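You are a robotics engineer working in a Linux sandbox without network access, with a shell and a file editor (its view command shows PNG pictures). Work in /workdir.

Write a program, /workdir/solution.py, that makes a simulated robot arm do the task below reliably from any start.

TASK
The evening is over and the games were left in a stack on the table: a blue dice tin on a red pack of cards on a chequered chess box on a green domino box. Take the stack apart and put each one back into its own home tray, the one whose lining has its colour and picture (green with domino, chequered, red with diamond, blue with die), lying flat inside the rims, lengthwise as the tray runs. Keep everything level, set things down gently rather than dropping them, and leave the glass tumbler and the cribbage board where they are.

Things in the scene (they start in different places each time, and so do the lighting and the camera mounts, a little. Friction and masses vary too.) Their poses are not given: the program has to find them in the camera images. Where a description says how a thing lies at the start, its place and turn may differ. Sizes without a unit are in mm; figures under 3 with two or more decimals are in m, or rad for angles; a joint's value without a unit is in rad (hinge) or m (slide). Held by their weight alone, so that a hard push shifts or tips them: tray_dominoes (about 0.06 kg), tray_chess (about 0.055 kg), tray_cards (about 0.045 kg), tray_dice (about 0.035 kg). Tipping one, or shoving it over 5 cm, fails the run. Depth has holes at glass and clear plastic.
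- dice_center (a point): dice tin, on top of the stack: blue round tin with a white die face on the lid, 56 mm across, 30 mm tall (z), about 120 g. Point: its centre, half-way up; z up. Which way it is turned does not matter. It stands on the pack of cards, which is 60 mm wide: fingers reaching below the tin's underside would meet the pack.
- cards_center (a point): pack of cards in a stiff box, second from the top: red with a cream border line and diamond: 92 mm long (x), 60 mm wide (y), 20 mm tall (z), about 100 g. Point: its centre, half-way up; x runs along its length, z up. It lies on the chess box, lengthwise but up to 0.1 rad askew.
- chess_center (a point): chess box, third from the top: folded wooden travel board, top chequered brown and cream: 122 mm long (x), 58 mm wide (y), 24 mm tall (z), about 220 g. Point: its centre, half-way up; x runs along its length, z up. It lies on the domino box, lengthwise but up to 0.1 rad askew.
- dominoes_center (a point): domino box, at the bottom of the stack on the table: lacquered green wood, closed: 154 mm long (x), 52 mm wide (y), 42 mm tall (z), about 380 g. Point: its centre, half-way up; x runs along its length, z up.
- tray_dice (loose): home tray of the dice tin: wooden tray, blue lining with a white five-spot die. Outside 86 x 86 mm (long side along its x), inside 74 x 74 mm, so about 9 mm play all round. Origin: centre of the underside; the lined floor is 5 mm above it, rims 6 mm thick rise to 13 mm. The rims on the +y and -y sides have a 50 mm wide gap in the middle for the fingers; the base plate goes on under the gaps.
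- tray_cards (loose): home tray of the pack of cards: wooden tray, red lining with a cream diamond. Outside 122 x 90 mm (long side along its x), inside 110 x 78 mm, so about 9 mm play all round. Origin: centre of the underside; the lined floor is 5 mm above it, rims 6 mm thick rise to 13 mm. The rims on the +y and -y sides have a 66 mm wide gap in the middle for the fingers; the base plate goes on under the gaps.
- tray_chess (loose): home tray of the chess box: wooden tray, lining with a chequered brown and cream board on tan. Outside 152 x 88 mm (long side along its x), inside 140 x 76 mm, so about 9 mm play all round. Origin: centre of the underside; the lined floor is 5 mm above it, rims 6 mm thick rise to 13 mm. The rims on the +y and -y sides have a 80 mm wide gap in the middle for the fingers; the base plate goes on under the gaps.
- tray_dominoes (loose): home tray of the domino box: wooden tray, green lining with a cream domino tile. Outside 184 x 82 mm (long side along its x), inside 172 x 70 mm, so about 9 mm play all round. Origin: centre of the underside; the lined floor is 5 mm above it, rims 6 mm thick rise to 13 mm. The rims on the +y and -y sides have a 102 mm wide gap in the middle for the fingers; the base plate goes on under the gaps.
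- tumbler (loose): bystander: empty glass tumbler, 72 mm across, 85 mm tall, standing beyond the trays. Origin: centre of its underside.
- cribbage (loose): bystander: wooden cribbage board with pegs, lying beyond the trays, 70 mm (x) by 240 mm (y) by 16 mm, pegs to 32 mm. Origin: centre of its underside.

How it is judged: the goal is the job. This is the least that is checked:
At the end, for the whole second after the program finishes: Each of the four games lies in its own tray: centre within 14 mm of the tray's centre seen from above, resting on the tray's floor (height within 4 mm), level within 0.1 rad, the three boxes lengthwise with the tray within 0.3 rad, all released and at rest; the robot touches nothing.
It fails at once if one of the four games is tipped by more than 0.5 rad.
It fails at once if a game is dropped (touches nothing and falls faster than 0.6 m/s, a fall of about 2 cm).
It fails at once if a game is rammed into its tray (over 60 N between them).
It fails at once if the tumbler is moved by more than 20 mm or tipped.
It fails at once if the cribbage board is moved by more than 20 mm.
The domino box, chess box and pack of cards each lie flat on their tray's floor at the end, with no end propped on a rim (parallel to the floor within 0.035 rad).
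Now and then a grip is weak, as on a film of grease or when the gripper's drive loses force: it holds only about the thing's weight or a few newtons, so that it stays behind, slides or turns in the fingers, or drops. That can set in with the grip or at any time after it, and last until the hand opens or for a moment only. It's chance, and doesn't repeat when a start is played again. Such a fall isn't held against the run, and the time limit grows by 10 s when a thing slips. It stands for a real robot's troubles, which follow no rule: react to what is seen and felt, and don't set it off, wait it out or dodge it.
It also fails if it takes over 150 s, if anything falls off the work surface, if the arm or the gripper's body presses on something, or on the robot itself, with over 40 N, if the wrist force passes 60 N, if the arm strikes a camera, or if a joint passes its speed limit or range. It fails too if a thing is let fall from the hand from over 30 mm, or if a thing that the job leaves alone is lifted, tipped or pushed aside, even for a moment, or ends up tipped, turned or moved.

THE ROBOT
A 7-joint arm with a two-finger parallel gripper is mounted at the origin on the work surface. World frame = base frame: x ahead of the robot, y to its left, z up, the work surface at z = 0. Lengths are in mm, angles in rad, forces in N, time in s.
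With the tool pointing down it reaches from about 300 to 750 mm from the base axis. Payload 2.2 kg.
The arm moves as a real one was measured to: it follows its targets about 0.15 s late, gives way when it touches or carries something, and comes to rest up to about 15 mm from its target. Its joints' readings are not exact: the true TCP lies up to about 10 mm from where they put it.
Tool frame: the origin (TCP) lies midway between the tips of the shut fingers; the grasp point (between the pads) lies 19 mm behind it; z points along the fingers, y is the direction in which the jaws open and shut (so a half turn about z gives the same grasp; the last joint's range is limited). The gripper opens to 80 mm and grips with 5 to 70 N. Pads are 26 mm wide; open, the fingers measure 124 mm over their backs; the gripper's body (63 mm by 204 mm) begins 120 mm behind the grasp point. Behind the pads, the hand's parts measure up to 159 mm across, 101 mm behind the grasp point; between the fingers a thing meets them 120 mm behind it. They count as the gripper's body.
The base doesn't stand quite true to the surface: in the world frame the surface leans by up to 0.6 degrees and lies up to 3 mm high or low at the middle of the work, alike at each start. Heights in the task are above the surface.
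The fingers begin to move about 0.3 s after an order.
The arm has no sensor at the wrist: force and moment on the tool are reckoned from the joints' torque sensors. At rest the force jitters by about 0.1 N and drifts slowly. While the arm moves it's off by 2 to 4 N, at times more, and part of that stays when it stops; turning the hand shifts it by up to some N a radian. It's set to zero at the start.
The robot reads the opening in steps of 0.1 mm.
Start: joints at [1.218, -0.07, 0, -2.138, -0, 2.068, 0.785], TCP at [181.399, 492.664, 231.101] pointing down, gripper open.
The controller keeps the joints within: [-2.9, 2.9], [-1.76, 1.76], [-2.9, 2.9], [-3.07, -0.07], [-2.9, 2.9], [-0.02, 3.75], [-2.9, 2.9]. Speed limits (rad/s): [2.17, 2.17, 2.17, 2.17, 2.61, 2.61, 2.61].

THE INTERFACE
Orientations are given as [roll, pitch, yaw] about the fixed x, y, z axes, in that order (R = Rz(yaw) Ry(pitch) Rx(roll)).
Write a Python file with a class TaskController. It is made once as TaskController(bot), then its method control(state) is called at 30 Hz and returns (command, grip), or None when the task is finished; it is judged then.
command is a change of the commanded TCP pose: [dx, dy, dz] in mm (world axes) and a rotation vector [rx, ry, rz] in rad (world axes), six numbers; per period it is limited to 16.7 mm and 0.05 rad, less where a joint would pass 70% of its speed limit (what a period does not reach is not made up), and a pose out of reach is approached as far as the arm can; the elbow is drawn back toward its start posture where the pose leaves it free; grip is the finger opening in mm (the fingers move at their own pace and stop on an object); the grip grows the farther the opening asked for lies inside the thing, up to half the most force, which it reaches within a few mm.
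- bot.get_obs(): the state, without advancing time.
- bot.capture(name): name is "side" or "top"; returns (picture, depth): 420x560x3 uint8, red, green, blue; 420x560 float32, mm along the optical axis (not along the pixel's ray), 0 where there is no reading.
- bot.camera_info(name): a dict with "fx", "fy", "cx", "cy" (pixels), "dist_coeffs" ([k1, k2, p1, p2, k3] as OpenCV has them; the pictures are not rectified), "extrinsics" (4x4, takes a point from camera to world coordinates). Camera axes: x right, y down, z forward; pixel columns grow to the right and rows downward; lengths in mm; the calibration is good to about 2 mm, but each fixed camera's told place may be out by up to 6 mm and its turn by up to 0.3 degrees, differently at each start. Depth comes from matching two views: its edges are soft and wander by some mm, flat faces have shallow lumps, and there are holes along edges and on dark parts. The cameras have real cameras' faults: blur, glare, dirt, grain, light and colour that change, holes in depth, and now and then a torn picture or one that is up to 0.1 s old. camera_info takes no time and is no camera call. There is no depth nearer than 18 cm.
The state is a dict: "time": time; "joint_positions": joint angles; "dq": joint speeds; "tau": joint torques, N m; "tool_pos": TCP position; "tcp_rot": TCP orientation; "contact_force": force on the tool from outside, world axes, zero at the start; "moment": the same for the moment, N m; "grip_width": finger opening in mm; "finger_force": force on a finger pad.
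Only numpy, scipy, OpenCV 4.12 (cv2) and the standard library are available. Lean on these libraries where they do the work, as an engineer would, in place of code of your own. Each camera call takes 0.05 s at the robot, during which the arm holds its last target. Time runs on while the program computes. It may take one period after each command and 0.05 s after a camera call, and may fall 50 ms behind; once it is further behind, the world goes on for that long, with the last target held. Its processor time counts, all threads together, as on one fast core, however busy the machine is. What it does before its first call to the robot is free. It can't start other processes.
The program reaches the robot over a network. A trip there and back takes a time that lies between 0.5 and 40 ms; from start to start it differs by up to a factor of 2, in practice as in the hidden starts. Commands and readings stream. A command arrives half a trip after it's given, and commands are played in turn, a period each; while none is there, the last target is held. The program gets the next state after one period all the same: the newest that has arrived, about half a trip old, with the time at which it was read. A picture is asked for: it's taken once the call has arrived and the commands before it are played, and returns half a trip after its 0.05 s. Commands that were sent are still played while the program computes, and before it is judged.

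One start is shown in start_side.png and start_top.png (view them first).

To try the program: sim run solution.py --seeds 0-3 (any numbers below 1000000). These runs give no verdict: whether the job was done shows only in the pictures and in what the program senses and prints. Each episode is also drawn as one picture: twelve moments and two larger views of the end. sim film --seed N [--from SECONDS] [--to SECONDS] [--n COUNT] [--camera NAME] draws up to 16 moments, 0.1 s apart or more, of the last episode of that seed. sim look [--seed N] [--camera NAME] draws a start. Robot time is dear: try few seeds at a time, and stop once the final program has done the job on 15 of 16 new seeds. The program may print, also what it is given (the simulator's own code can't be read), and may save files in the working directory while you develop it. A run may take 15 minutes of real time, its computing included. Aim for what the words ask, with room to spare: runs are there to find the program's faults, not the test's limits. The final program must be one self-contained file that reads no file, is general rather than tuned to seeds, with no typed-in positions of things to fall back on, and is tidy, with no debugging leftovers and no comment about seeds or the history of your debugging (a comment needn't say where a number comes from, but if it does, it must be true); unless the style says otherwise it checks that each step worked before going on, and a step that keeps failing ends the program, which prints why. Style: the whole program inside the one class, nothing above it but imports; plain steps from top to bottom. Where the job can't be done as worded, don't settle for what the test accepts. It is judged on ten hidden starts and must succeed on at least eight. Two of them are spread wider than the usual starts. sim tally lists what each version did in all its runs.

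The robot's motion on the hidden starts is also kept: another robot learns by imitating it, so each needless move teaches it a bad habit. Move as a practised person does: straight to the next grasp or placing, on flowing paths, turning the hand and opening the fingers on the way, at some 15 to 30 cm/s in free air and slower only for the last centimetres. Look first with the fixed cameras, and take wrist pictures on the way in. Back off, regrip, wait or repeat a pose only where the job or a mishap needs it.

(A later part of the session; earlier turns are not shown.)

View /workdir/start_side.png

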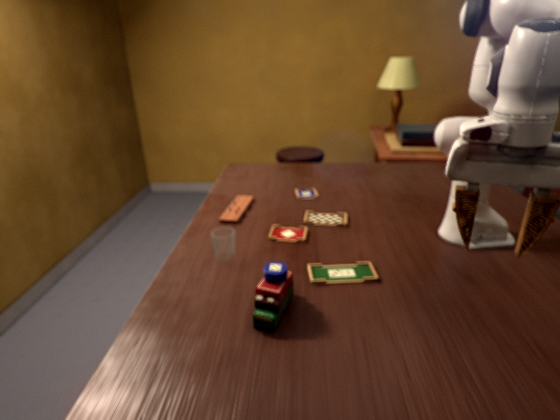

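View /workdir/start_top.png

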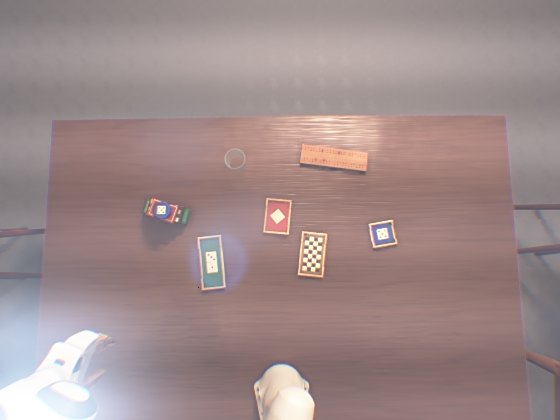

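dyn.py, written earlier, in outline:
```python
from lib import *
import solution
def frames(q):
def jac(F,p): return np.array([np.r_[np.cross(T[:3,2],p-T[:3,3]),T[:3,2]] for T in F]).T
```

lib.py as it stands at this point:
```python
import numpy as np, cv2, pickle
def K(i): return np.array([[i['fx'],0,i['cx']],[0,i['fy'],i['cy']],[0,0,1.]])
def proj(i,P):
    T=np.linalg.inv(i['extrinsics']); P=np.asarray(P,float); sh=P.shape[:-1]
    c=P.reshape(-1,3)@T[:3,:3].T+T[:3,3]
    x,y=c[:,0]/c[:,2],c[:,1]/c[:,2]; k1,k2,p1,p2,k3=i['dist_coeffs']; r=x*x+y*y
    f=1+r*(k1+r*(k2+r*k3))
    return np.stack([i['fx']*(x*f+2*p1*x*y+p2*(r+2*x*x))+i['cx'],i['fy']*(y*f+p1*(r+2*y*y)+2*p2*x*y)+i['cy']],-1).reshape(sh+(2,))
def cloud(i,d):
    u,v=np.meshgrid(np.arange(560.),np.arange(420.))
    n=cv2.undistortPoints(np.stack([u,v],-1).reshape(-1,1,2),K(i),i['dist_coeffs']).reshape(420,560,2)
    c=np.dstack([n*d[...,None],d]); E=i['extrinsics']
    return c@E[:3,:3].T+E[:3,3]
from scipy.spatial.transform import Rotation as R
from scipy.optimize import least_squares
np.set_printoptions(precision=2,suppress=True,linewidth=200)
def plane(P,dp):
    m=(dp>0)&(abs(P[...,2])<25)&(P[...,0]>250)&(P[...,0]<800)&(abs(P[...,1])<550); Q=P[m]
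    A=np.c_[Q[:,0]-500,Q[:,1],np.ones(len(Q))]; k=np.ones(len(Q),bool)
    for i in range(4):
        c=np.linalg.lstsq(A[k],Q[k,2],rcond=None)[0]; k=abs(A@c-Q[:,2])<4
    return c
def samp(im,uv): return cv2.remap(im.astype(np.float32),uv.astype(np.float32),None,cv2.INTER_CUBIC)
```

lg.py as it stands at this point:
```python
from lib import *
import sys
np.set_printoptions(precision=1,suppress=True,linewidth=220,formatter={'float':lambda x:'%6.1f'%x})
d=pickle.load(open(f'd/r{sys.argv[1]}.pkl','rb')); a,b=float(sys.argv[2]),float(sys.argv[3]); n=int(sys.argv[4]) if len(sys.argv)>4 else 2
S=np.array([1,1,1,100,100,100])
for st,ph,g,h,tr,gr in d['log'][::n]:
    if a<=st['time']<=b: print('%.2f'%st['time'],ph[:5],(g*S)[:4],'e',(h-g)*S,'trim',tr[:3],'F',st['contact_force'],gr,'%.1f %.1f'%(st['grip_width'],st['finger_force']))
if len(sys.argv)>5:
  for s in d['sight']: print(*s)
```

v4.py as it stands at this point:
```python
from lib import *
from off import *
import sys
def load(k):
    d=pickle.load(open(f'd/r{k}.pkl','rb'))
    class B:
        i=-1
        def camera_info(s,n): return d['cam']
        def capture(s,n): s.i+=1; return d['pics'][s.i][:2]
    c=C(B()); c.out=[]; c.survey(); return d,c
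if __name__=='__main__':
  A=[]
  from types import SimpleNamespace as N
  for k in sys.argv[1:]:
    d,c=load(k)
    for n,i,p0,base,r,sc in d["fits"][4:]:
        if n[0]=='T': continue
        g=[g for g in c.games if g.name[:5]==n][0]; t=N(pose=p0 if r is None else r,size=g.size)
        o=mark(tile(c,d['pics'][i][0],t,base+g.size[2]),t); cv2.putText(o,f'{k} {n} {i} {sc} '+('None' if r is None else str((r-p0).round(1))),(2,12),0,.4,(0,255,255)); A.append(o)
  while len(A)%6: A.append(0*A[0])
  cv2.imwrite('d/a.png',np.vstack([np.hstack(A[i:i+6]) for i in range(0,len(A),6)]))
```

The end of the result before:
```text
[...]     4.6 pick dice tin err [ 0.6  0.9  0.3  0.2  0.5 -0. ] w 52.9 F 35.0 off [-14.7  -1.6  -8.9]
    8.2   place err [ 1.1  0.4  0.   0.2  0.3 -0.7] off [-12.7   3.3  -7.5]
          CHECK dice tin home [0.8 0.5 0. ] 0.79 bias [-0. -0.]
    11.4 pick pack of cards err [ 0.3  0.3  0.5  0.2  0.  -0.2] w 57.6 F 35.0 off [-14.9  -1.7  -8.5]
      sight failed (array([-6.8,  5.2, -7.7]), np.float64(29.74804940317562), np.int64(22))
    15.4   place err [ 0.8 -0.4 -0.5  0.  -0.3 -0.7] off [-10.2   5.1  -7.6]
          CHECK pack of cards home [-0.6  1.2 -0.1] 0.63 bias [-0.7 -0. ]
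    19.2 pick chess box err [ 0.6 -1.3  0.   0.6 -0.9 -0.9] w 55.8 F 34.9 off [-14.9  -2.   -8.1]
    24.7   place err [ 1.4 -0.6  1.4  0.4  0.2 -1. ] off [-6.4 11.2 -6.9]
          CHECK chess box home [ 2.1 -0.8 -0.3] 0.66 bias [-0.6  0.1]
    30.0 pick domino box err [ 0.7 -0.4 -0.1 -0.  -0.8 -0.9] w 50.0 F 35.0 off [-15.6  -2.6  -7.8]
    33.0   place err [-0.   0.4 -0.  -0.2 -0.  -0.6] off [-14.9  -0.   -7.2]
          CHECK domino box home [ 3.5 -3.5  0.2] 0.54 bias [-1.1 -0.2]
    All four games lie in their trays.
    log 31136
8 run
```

```bash
cd /workdir; cat > o5.py <<'E'
from v4 import *
A=[]
for k in sys.argv[1:]:
    d,c=load(k)
    for p in d['pics'][3:]:
        c.state=p[2]; v=c.unpack(p[0].astype(np.float32),p[1]); v.reading=c.reading(); c.sightings=[]; r=c.sight_wrist(v)
        if not r or c.dbg[2]<30:
            u,w=c.project(v.reading[:3]+[0,0,389]).astype(int); o=cv2.resize(np.pad(p[0],((35,35),(35,35),(0,0)))[w:w+70,u:u+70,::-1],(280,280),interpolation=cv2.INTER_CUBIC); cv2.putText(o,f'{k} {r} {c.dbg[1]:.1f} {c.dbg[2]}',(2,12),0,.45,(255,0,0)); A.append(o); print(k,r,v.reading[:3],*c.dbg)
while len(A)%6: A.append(0*A[0])
cv2.imwrite('d/b.png',np.vstack([np.hstack(A[i:i+6]) for i in range(0,len(A),6)]))
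E
cat > sp.py <<'E'
from dyn import *
import sys
S=[]
for k in sys.argv[1:]:
    L=pickle.load(open(f'd/r{k}.pkl','rb'))['log']; t=np.array([l[0]['time'] for l in L]); P=np.array([l[0]['tool_pos'] for l in L]); v=np.linalg.norm(np.gradient(P,t,axis=0),axis=1)
    S.append((t,[v,P[:,2],np.array([l[0]['grip_width'] for l in L]),np.array([l[0]['contact_force'][2]*10 for l in L])],k))
plot(S,'d/c.png',H=420)
E
export OMP_NUM_THREADS=1; python3 o5.py 30545 31136 31000 27501 27502 27500 27504 30414; python3 v4.py 31136 30545 31000;  python3 sp.py 27500 30545
```

View /workdir/d/b.png

View /workdir/d/a.png

View /workdir/d/c.png

```text
30545 False [319.51 229.63 175.69] [ 3.91  1.48 -6.33] 30.640290105506622 23
30545 False [492.88 226.11  41.84] [ 2.44  1.22 -6.91] 30.9942980977006 24
30545 True [494.1  230.44  18.85] [ 1.26  1.43 -5.38] 31.32459537389091 27
30545 False [529.39 421.67  50.75] [ 4.55 -3.32 -7.8 ] 29.139212427852943 19
30545 False [531.76 422.74  51.68] [ 5.91 -1.95 -7.71] 29.779725089588517 13
30545 False [531.13 423.48  51.65] [ 3.29 -2.27 -7.23] 30.398341758339228 24
30545 True [529.02 422.41  28.63] [ 1.55 -0.53 -7.11] 31.335086933065323 26
30545 True [391.1   65.91 176.03] [ 2.47  5.78 -7.21] 32.14380058698233 27
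31136 True [576.93  17.41  24.8 ] [-13.03   3.63  -7.84] 31.875739514059454 28
31136 True [ 426.63 -128.63   44.03] [-10.35   5.18  -7.57] 31.761090838411857 22
31136 False [ 424.79 -131.24   18.63] [-9.17  5.15 -7.22] 31.008796058065716 23
27502 True [412.51 453.55  49.06] [-5.22 -3.15 -5.83] 31.372084769085074 29
Traceback (most recent call last):
  File "/workdir/v4.py", line 16, in <module>
    for n,i,p0,base,r,sc in d["fits"][4:]:
        ^^^^^^^^^^^^^^^^
ValueError: too many values to unpack (expected 6)
```

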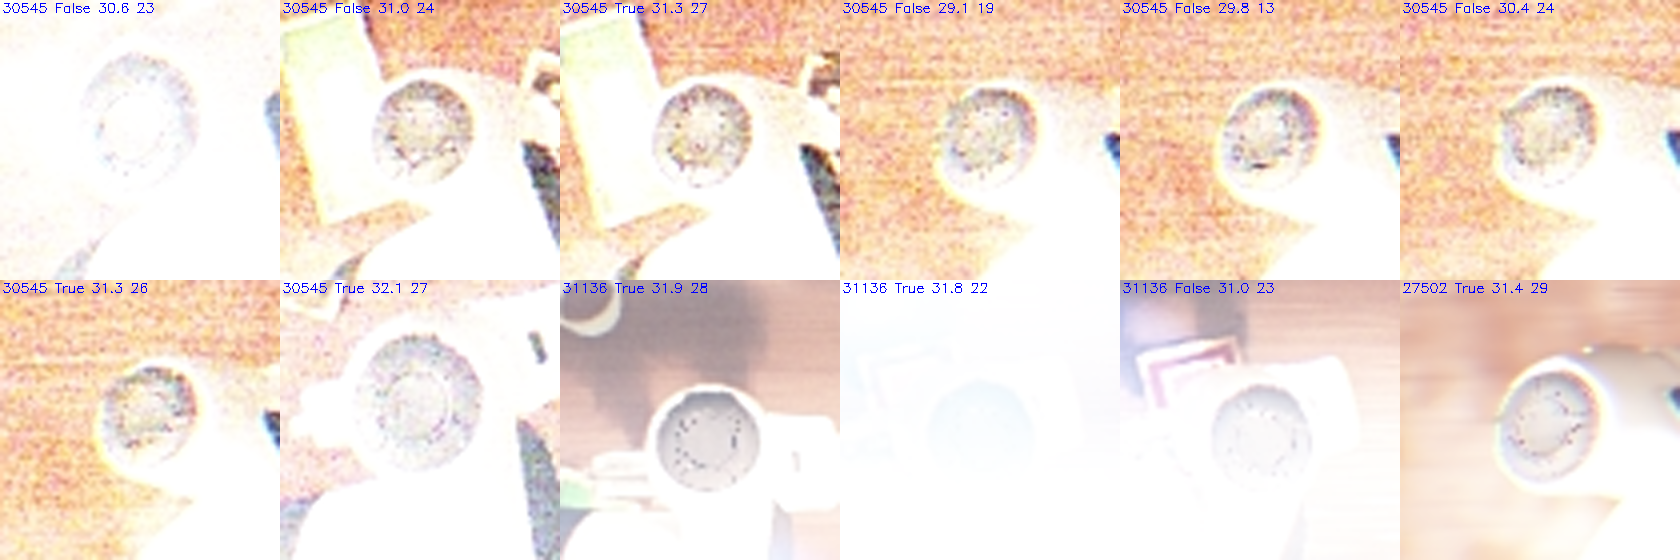

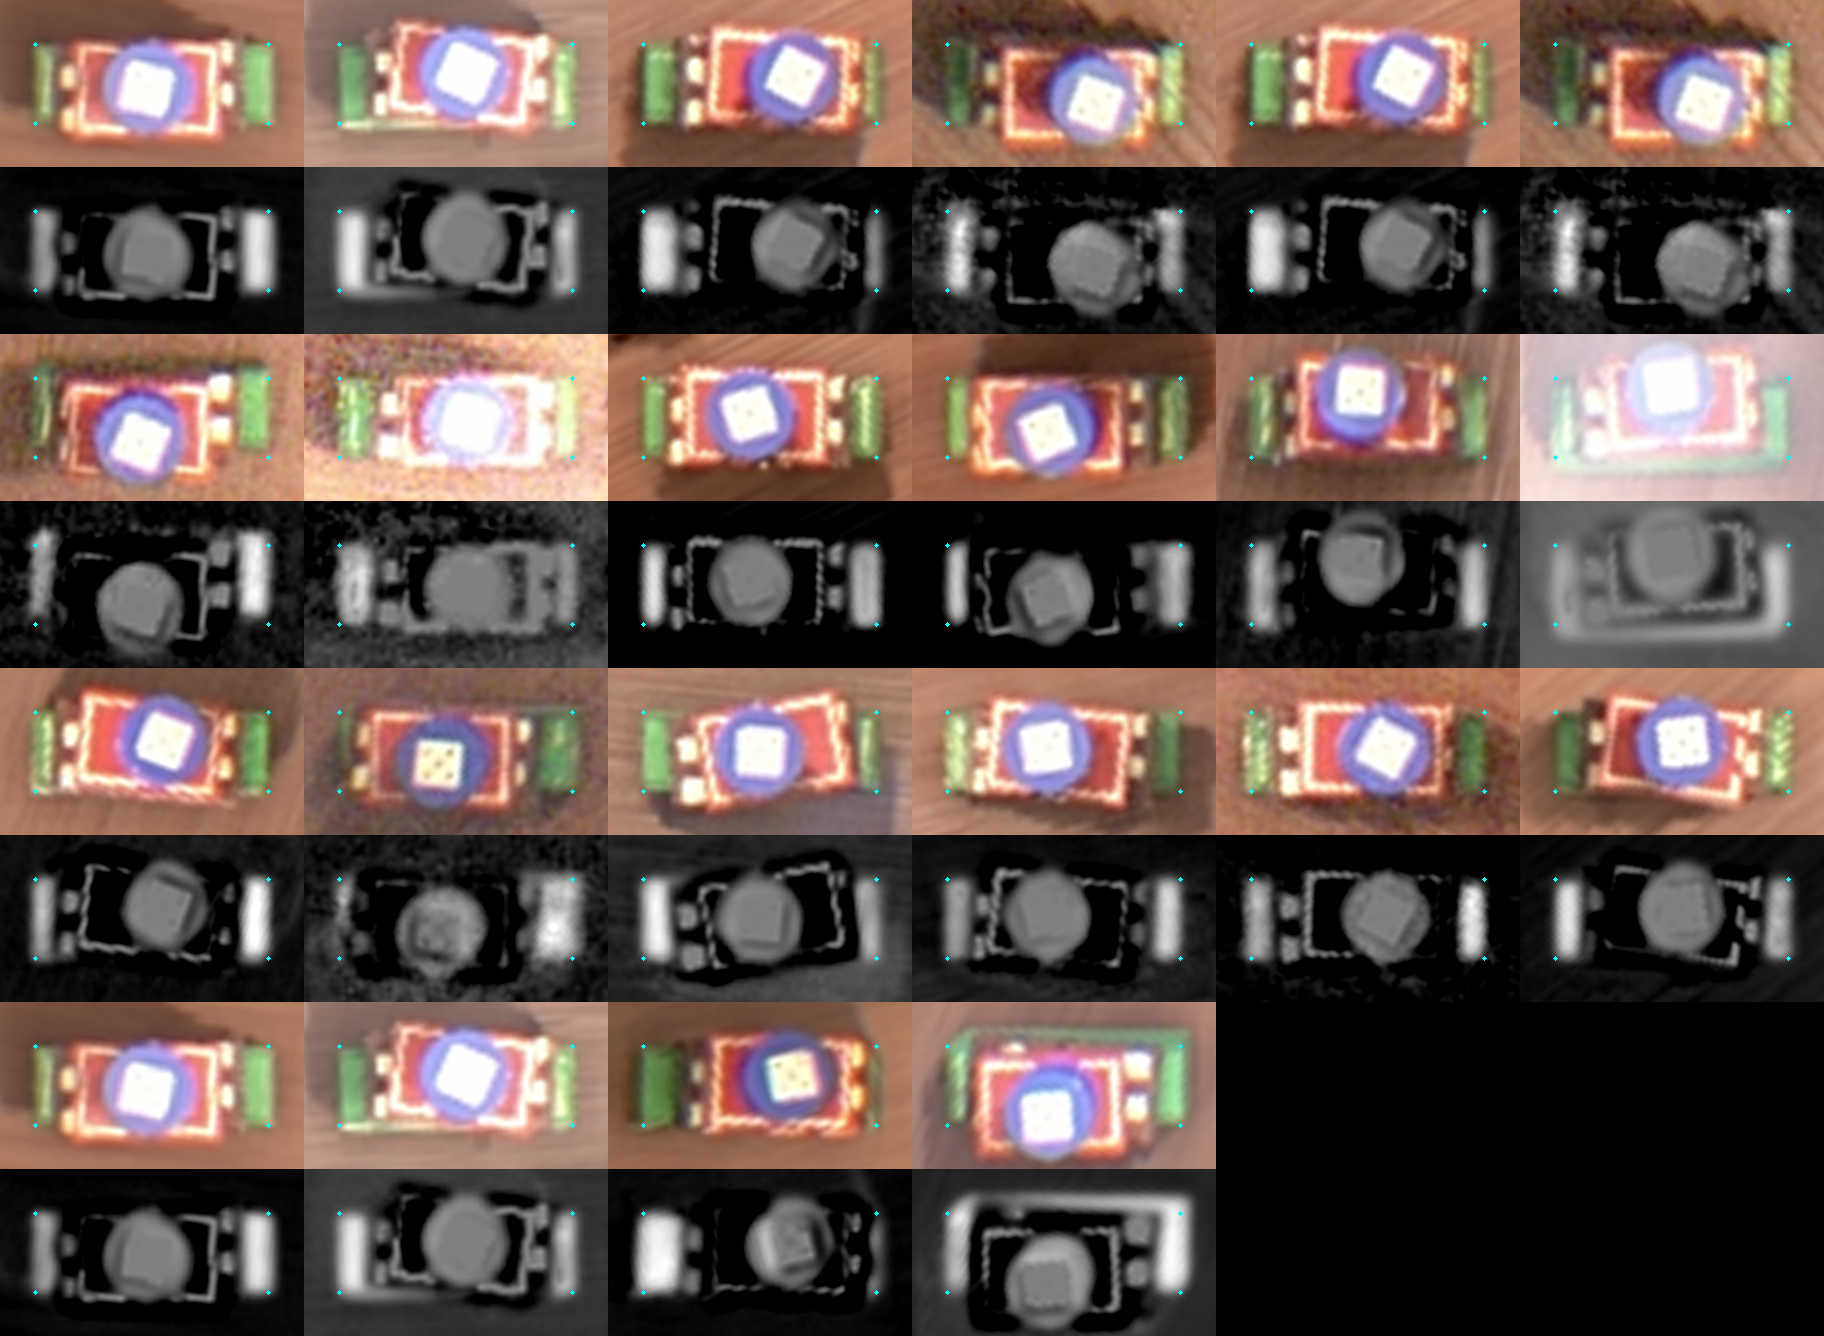

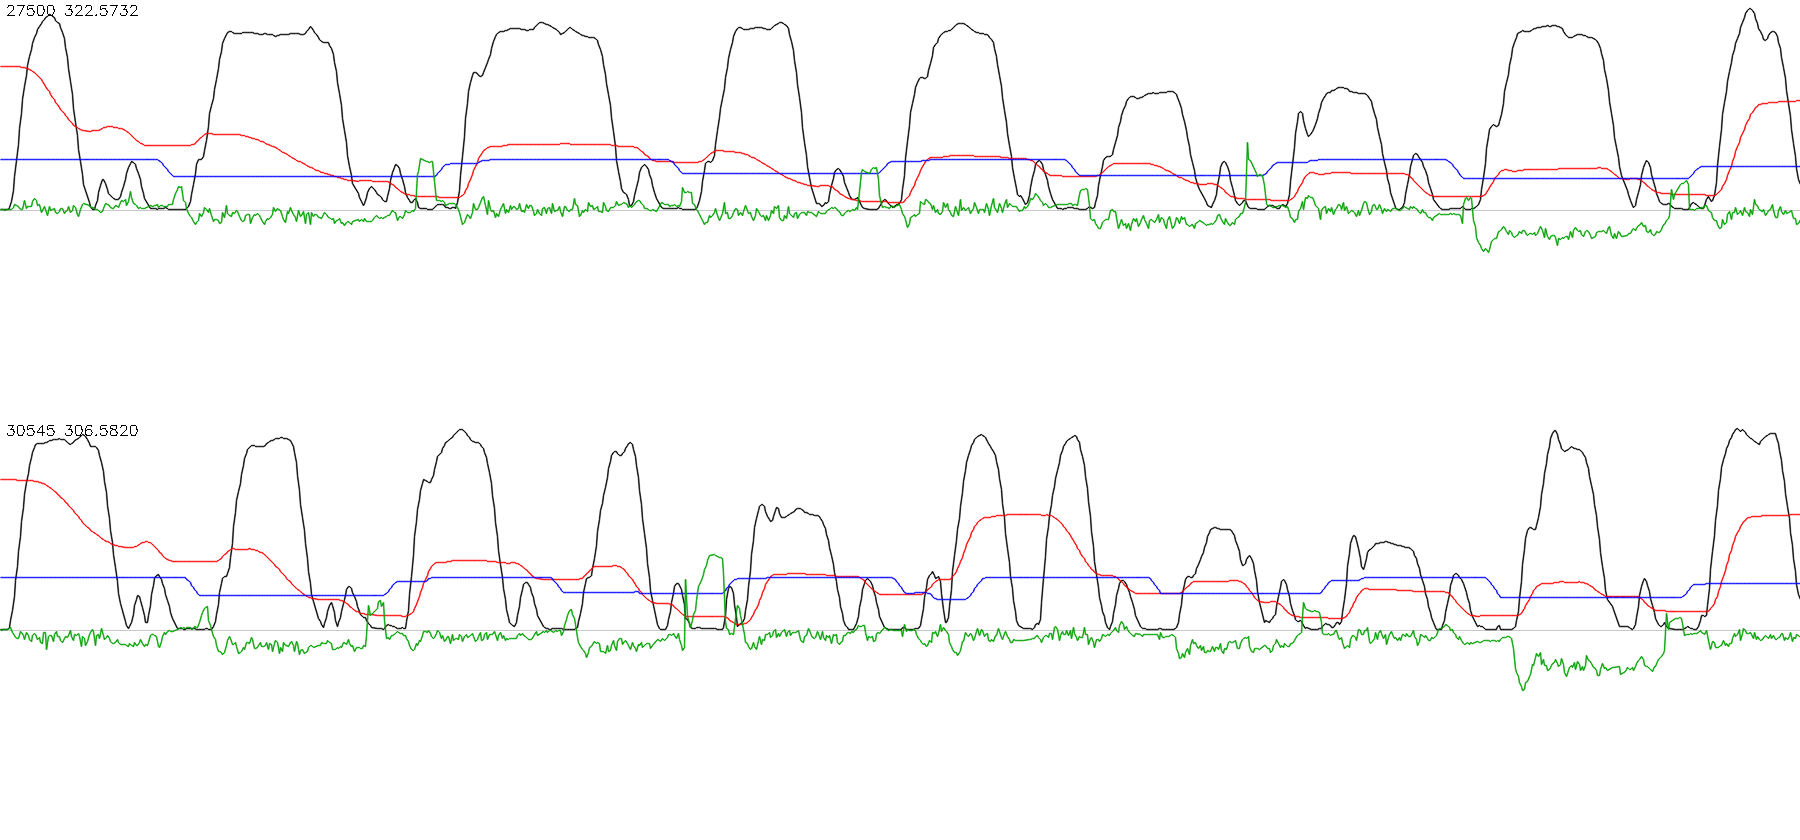

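```bash
cd /workdir; sed -i 's/base,r,sc in/base,r,*sc in/' v4.py; python3 - <<'E'
import pickle
d=pickle.load(open('/workdir/d/r31136.pkl','rb')); print(d['fits'][4])
E
cat > o6.py <<'E'
from v4 import *
K=[27500,27501,27502,27504,30414,30545,31000,31136,20435,20436,20437,20438]
S=[];D=[]
for j,k in enumerate(K):
    d,c=load(k)
    for p in d['pics'][3:]:
        c.state=p[2]; v=c.unpack(p[0].astype(np.float32),p[1]); v.reading=c.reading(); c.sightings=[]
        if not c.sight_wrist(v) or c.dbg[2]<30: continue
        o=c.dbg[0]; r=v.reading
        if p[3] in('reach','set_down'): S.append(np.r_[j,r[:3],o])
        up=c.orientation(r).apply([0,0,-1])+np.r_[c.TABLE_LEAN,0]; ah=np.cross(up,c.jacobian()[3:,5]); ah*=np.sign(ah[:2]@r[:2]); B=np.array([ah,np.cross(up,ah),up]); cap=r[:3]+c.CAP_PLACE@B+o
        Q=v.points[v.valid]-cap; Q=Q[np.linalg.norm(Q,axis=1)<60]; h=Q@(up+.22*ah); e=(c.to_table[:3,3]-cap); e=e[:2]/e[2]
        D.append(np.r_[e,ah[:2],np.concatenate([Q[h>-t].mean(0)[:2] for t in (4,7,10,15)])])
pickle.dump((S,D),open('d/sd.pkl','wb'))
E
OMP_NUM_THREADS=1 python3 o6.py; cat > o7.py <<'E'
from lib import *
S,D=map(np.array,pickle.load(open('d/sd.pkl','rb')))
for i,t in enumerate((4,7,10,15)):
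    y=D[:,4+2*i:6+2*i].ravel(); A=np.c_[D[:,:2].ravel(),D[:,2:4].ravel()]; x=np.linalg.lstsq(A,y,rcond=None)[0]; print(t,x,y.std(),(y-A@x).std(),abs(y-A@x).max())
az=np.arctan2(S[:,2],S[:,1]); r=np.hypot(S[:,1],S[:,2])/500-1; u=np.c_[np.cos(az),np.sin(az)]; w=np.c_[-u[:,1],u[:,0]]
dm=lambda X:X-np.array([X[S[:,0]==j].mean(0) for j in S[:,0]])
for F in ([u,w],[u,w,u*r[:,None],w*r[:,None]]):
    A=np.stack([dm(f).ravel() for f in F],1); y=dm(S[:,4:6]).ravel(); x=np.linalg.lstsq(A,y,rcond=None)[0]; print(x,y.std(),(y-A@x).std(),abs(y-A@x).max())
    E=S[:,4:6]-sum(a*f for a,f in zip(x,F)); m=np.array([E[S[:,0]==j].mean(0) for j in range(12)]); print(m.mean(0),m.std(0))
    print(np.array([np.ptp(E[S[:,0]==j],axis=0) for j in range(12)]).T)
print(S[:,6].mean(),S[:,6].std(),dm(S[:,6]).std(),np.linalg.lstsq(dm(np.c_[r,az,S[:,3]/100]),dm(S[:,6]),rcond=None)[0])
E
python3 o7.py; python3 lg.py 30545 14.8 16.8 2 | cut -c1-92,120-
```

```text
('Tdice ', 4, array([5.62845592e+02, 2.04330565e+01, 3.58975018e-02]), 0, array([5.62535328e+02, 2.03173530e+01, 4.15200836e-02]), 0.86, 'bias', array([0., 0.]))
4 [ 7.57 -1.26] 2.634316502964197 1.1714618307818203 3.9969327324687036
7 [10.71 -2.1 ] 3.612417697183597 1.1633623423156185 3.9141230614281786
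10 [12.74 -2.76] 4.339153388445511 1.2267431437306202 3.6542737053383147
15 [15.21 -3.96] 5.391406576006073 1.288461731284109 3.8913585833643225
[-7.78  3.48] 2.7887876505679308 0.860028051291468 2.747637762684101
[1.74 0.71] [4.22 3.38]
[[3.08 3.04 3.13 3.47 0.56 0.73 2.31 3.17 1.51 1.14 1.7  1.99]
 [2.82 2.07 1.74 1.78 2.35 1.68 1.32 4.13 1.35 2.17 4.27 2.63]]
[-7.73  3.65 -0.49 -0.71] 2.7887876505679308 0.8568514257153355 2.7418854712564196
[1.77 0.65] [4.2  3.37]
[[3.04 3.01 2.95 3.45 0.57 0.76 2.27 3.28 1.62 1.12 1.77 1.82]
 [2.8  2.22 1.82 1.78 2.24 1.77 1.23 4.1  1.42 2.05 4.37 2.53]]
-3.9326807010309763 1.613980995797906 0.6939991591925734 [-1.65 -0.94  0.01]
14.81 set_d [ 504.2 -190.6   35.9   20.2] e [   0.0   -0.8   -1.0    0.7   -0.2   -0.3] trim  -2.4   -1.7   -1.6] 48 55.1 35.0
14.88 set_d [ 504.2 -190.6   33.4   20.2] e [   0.0   -0.9    1.5    0.2   -0.2   -0.3] trim  -2.7   -1.1   -1.3] 48 55.1 35.0
14.94 set_d [ 504.2 -190.6   29.2   20.2] e [   0.0   -0.9    5.7    0.0   -0.2   -0.3] trim  -2.3   -1.1   -1.4] 48 55.1 35.0
15.01 set_d [ 504.2 -190.6   24.9   20.2] e [  -0.2   -0.8    9.6    0.0   -0.2   -0.2] trim  -2.4   -1.1   -0.7] 48 55.1 35.0
15.07 set_d [ 504.2 -190.6   20.7   20.2] e [  -0.3   -0.9   12.0    0.1   -0.3   -0.2] trim  -2.3   -0.8   -0.8] 48 55.1 35.0
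15.14 set_d [ 504.2 -190.6   17.6   20.2] e [  -0.0   -0.7   11.4    0.1   -0.3   -0.2] trim  -0.9   -0.9   -0.8] 48 55.1 35.0
15.21 set_d [ 504.2 -190.6   15.4   20.2] e [   0.1   -0.1    8.9    0.1   -0.2   -0.2] trim  -1.5   -1.4   -0.5] 48 55.1 35.0
15.28 set_d [ 504.2 -190.6   13.8   20.2] e [   0.0    0.2    5.9    0.1   -0.1   -0.1] trim  -1.0   -1.8   -2.3] 48 55.1 35.0
15.34 set_d [ 504.2 -190.6   12.3   20.2] e [   0.0    0.1    3.9    0.1   -0.1   -0.1] trim  -2.1   -1.5   -2.6] 48 55.1 35.0
15.41 set_d [ 504.2 -190.6   10.9   20.2] e [   0.6   -0.2    4.4    0.0   -0.2   -0.3] trim  -2.6   -1.1    2.0] 48 55.2 35.0
15.47 set_d [ 504.2 -190.6    9.4   20.2] e [   1.1   -0.7    6.1   -0.0   -0.3   -0.5] trim  -2.0   -1.2    0.3] 48 55.1 35.0
15.54 set_d [ 504.2 -190.6    7.9   20.2] e [   1.2   -0.7    7.4   -0.0   -0.3   -0.6] trim  -2.6   -1.3    2.4] 48 55.1 35.0
15.61 set_d [ 504.2 -190.6    6.5   20.2] e [   1.3   -0.7    8.7   -0.0   -0.2   -0.6] trim  -2.9   -1.0    4.5] 48 55.2 35.0
15.68 set_d [ 504.2 -190.6    5.0   20.2] e [   1.4   -0.8   10.1   -0.1   -0.2   -0.7] trim  -3.2   -0.9    7.0] 48 55.2 35.0
15.74 set_d [ 504.2 -190.6    3.5   20.2] e [   1.6   -0.8   11.5   -0.1   -0.2   -0.7] trim  -3.4   -0.8    8.4] 48 55.2 35.0
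15.81 set_d [ 504.2 -190.6    4.8   20.2] e [   1.8   -0.9   10.1   -0.1   -0.2   -0.8] trim  -3.7   -0.6    9.8] 78 55.2 35.1
15.88 set_d [ 504.2 -190.6    4.8   20.2] e [   1.9   -0.9   10.1   -0.1   -0.1   -0.9] trim  -3.7   -0.4   11.3] 78 55.2 35.1
16.02 wait_ [ 504.2 -190.6    4.8   20.2] e [   2.3   -1.0   10.3   -0.2   -0.0   -1.0] trim  -4.0   -0.8   11.3] 78 55.2 35.1
16.08 wait_ [ 504.2 -190.6    4.8   20.2] e [   2.4   -1.0   10.3   -0.2   -0.0   -1.1] trim  -4.2   -0.9   11.0] 78 55.2 35.1
16.15 wait_ [ 504.2 -190.6    4.8   20.2] e [   2.5   -1.0   10.3   -0.2    0.0   -1.1] trim  -4.2   -0.9   10.8] 78 55.8 26.6
16.22 wait_ [ 504.2 -190.6    4.8   20.2] e [   2.5   -0.9   10.1   -0.3    0.1   -1.1] trim  -1.3   -1.6    1.3] 78 60.1 0.2
16.28 wait_ [ 504.2 -190.6    4.8   20.2] e [   1.8   -0.3    7.1   -0.2    0.2   -0.9] trim  -2.1   -1.5    0.1] 78 66.2 0.0
16.35 wait_ [ 504.2 -190.6    4.8   20.2] e [   1.0    0.2    2.7   -0.2    0.2   -0.6] trim  -2.0   -2.3   -0.5] 78 72.6 0.0
16.42 trave [ 504.2 -190.5    4.9   20.1] e [   0.6    0.4   -1.0   -0.1    0.2   -0.5] trim  -2.1   -1.9    0.5] 78 76.6 0.6
16.48 trave [ 504.2 -190.5    6.7   20.1] e [   0.9    0.6   -4.0   -0.1    0.2   -0.6] trim  -3.7   -0.6    3.8] 78 77.6 2.3
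16.55 trave [ 504.2 -190.5   11.3   20.1] e [   1.2    0.6   -8.2   -0.0    0.2   -0.6] trim  -2.9   -1.7    2.3] 78 77.9 1.5
16.62 trave [ 504.2 -190.5   19.0   20.1] e [   1.5    0.5  -15.1   -0.1    0.2   -0.8] trim  -2.2   -2.1   -0.6] 78 78.0 0.5
16.68 trave [ 504.2 -189.8   29.2   19.6] e [   1.0   -0.1  -23.5    0.5    0.3   -0.6] trim  -2.3   -2.2   -2.0] 78 78.0 0.0
16.75 trave [ 504.3 -187.7   40.9   18.1] e [   0.4   -2.0  -30.8    2.0    0.4   -0.4] trim  -2.1   -2.4   -2.9] 80.0 78.0 0.0
```

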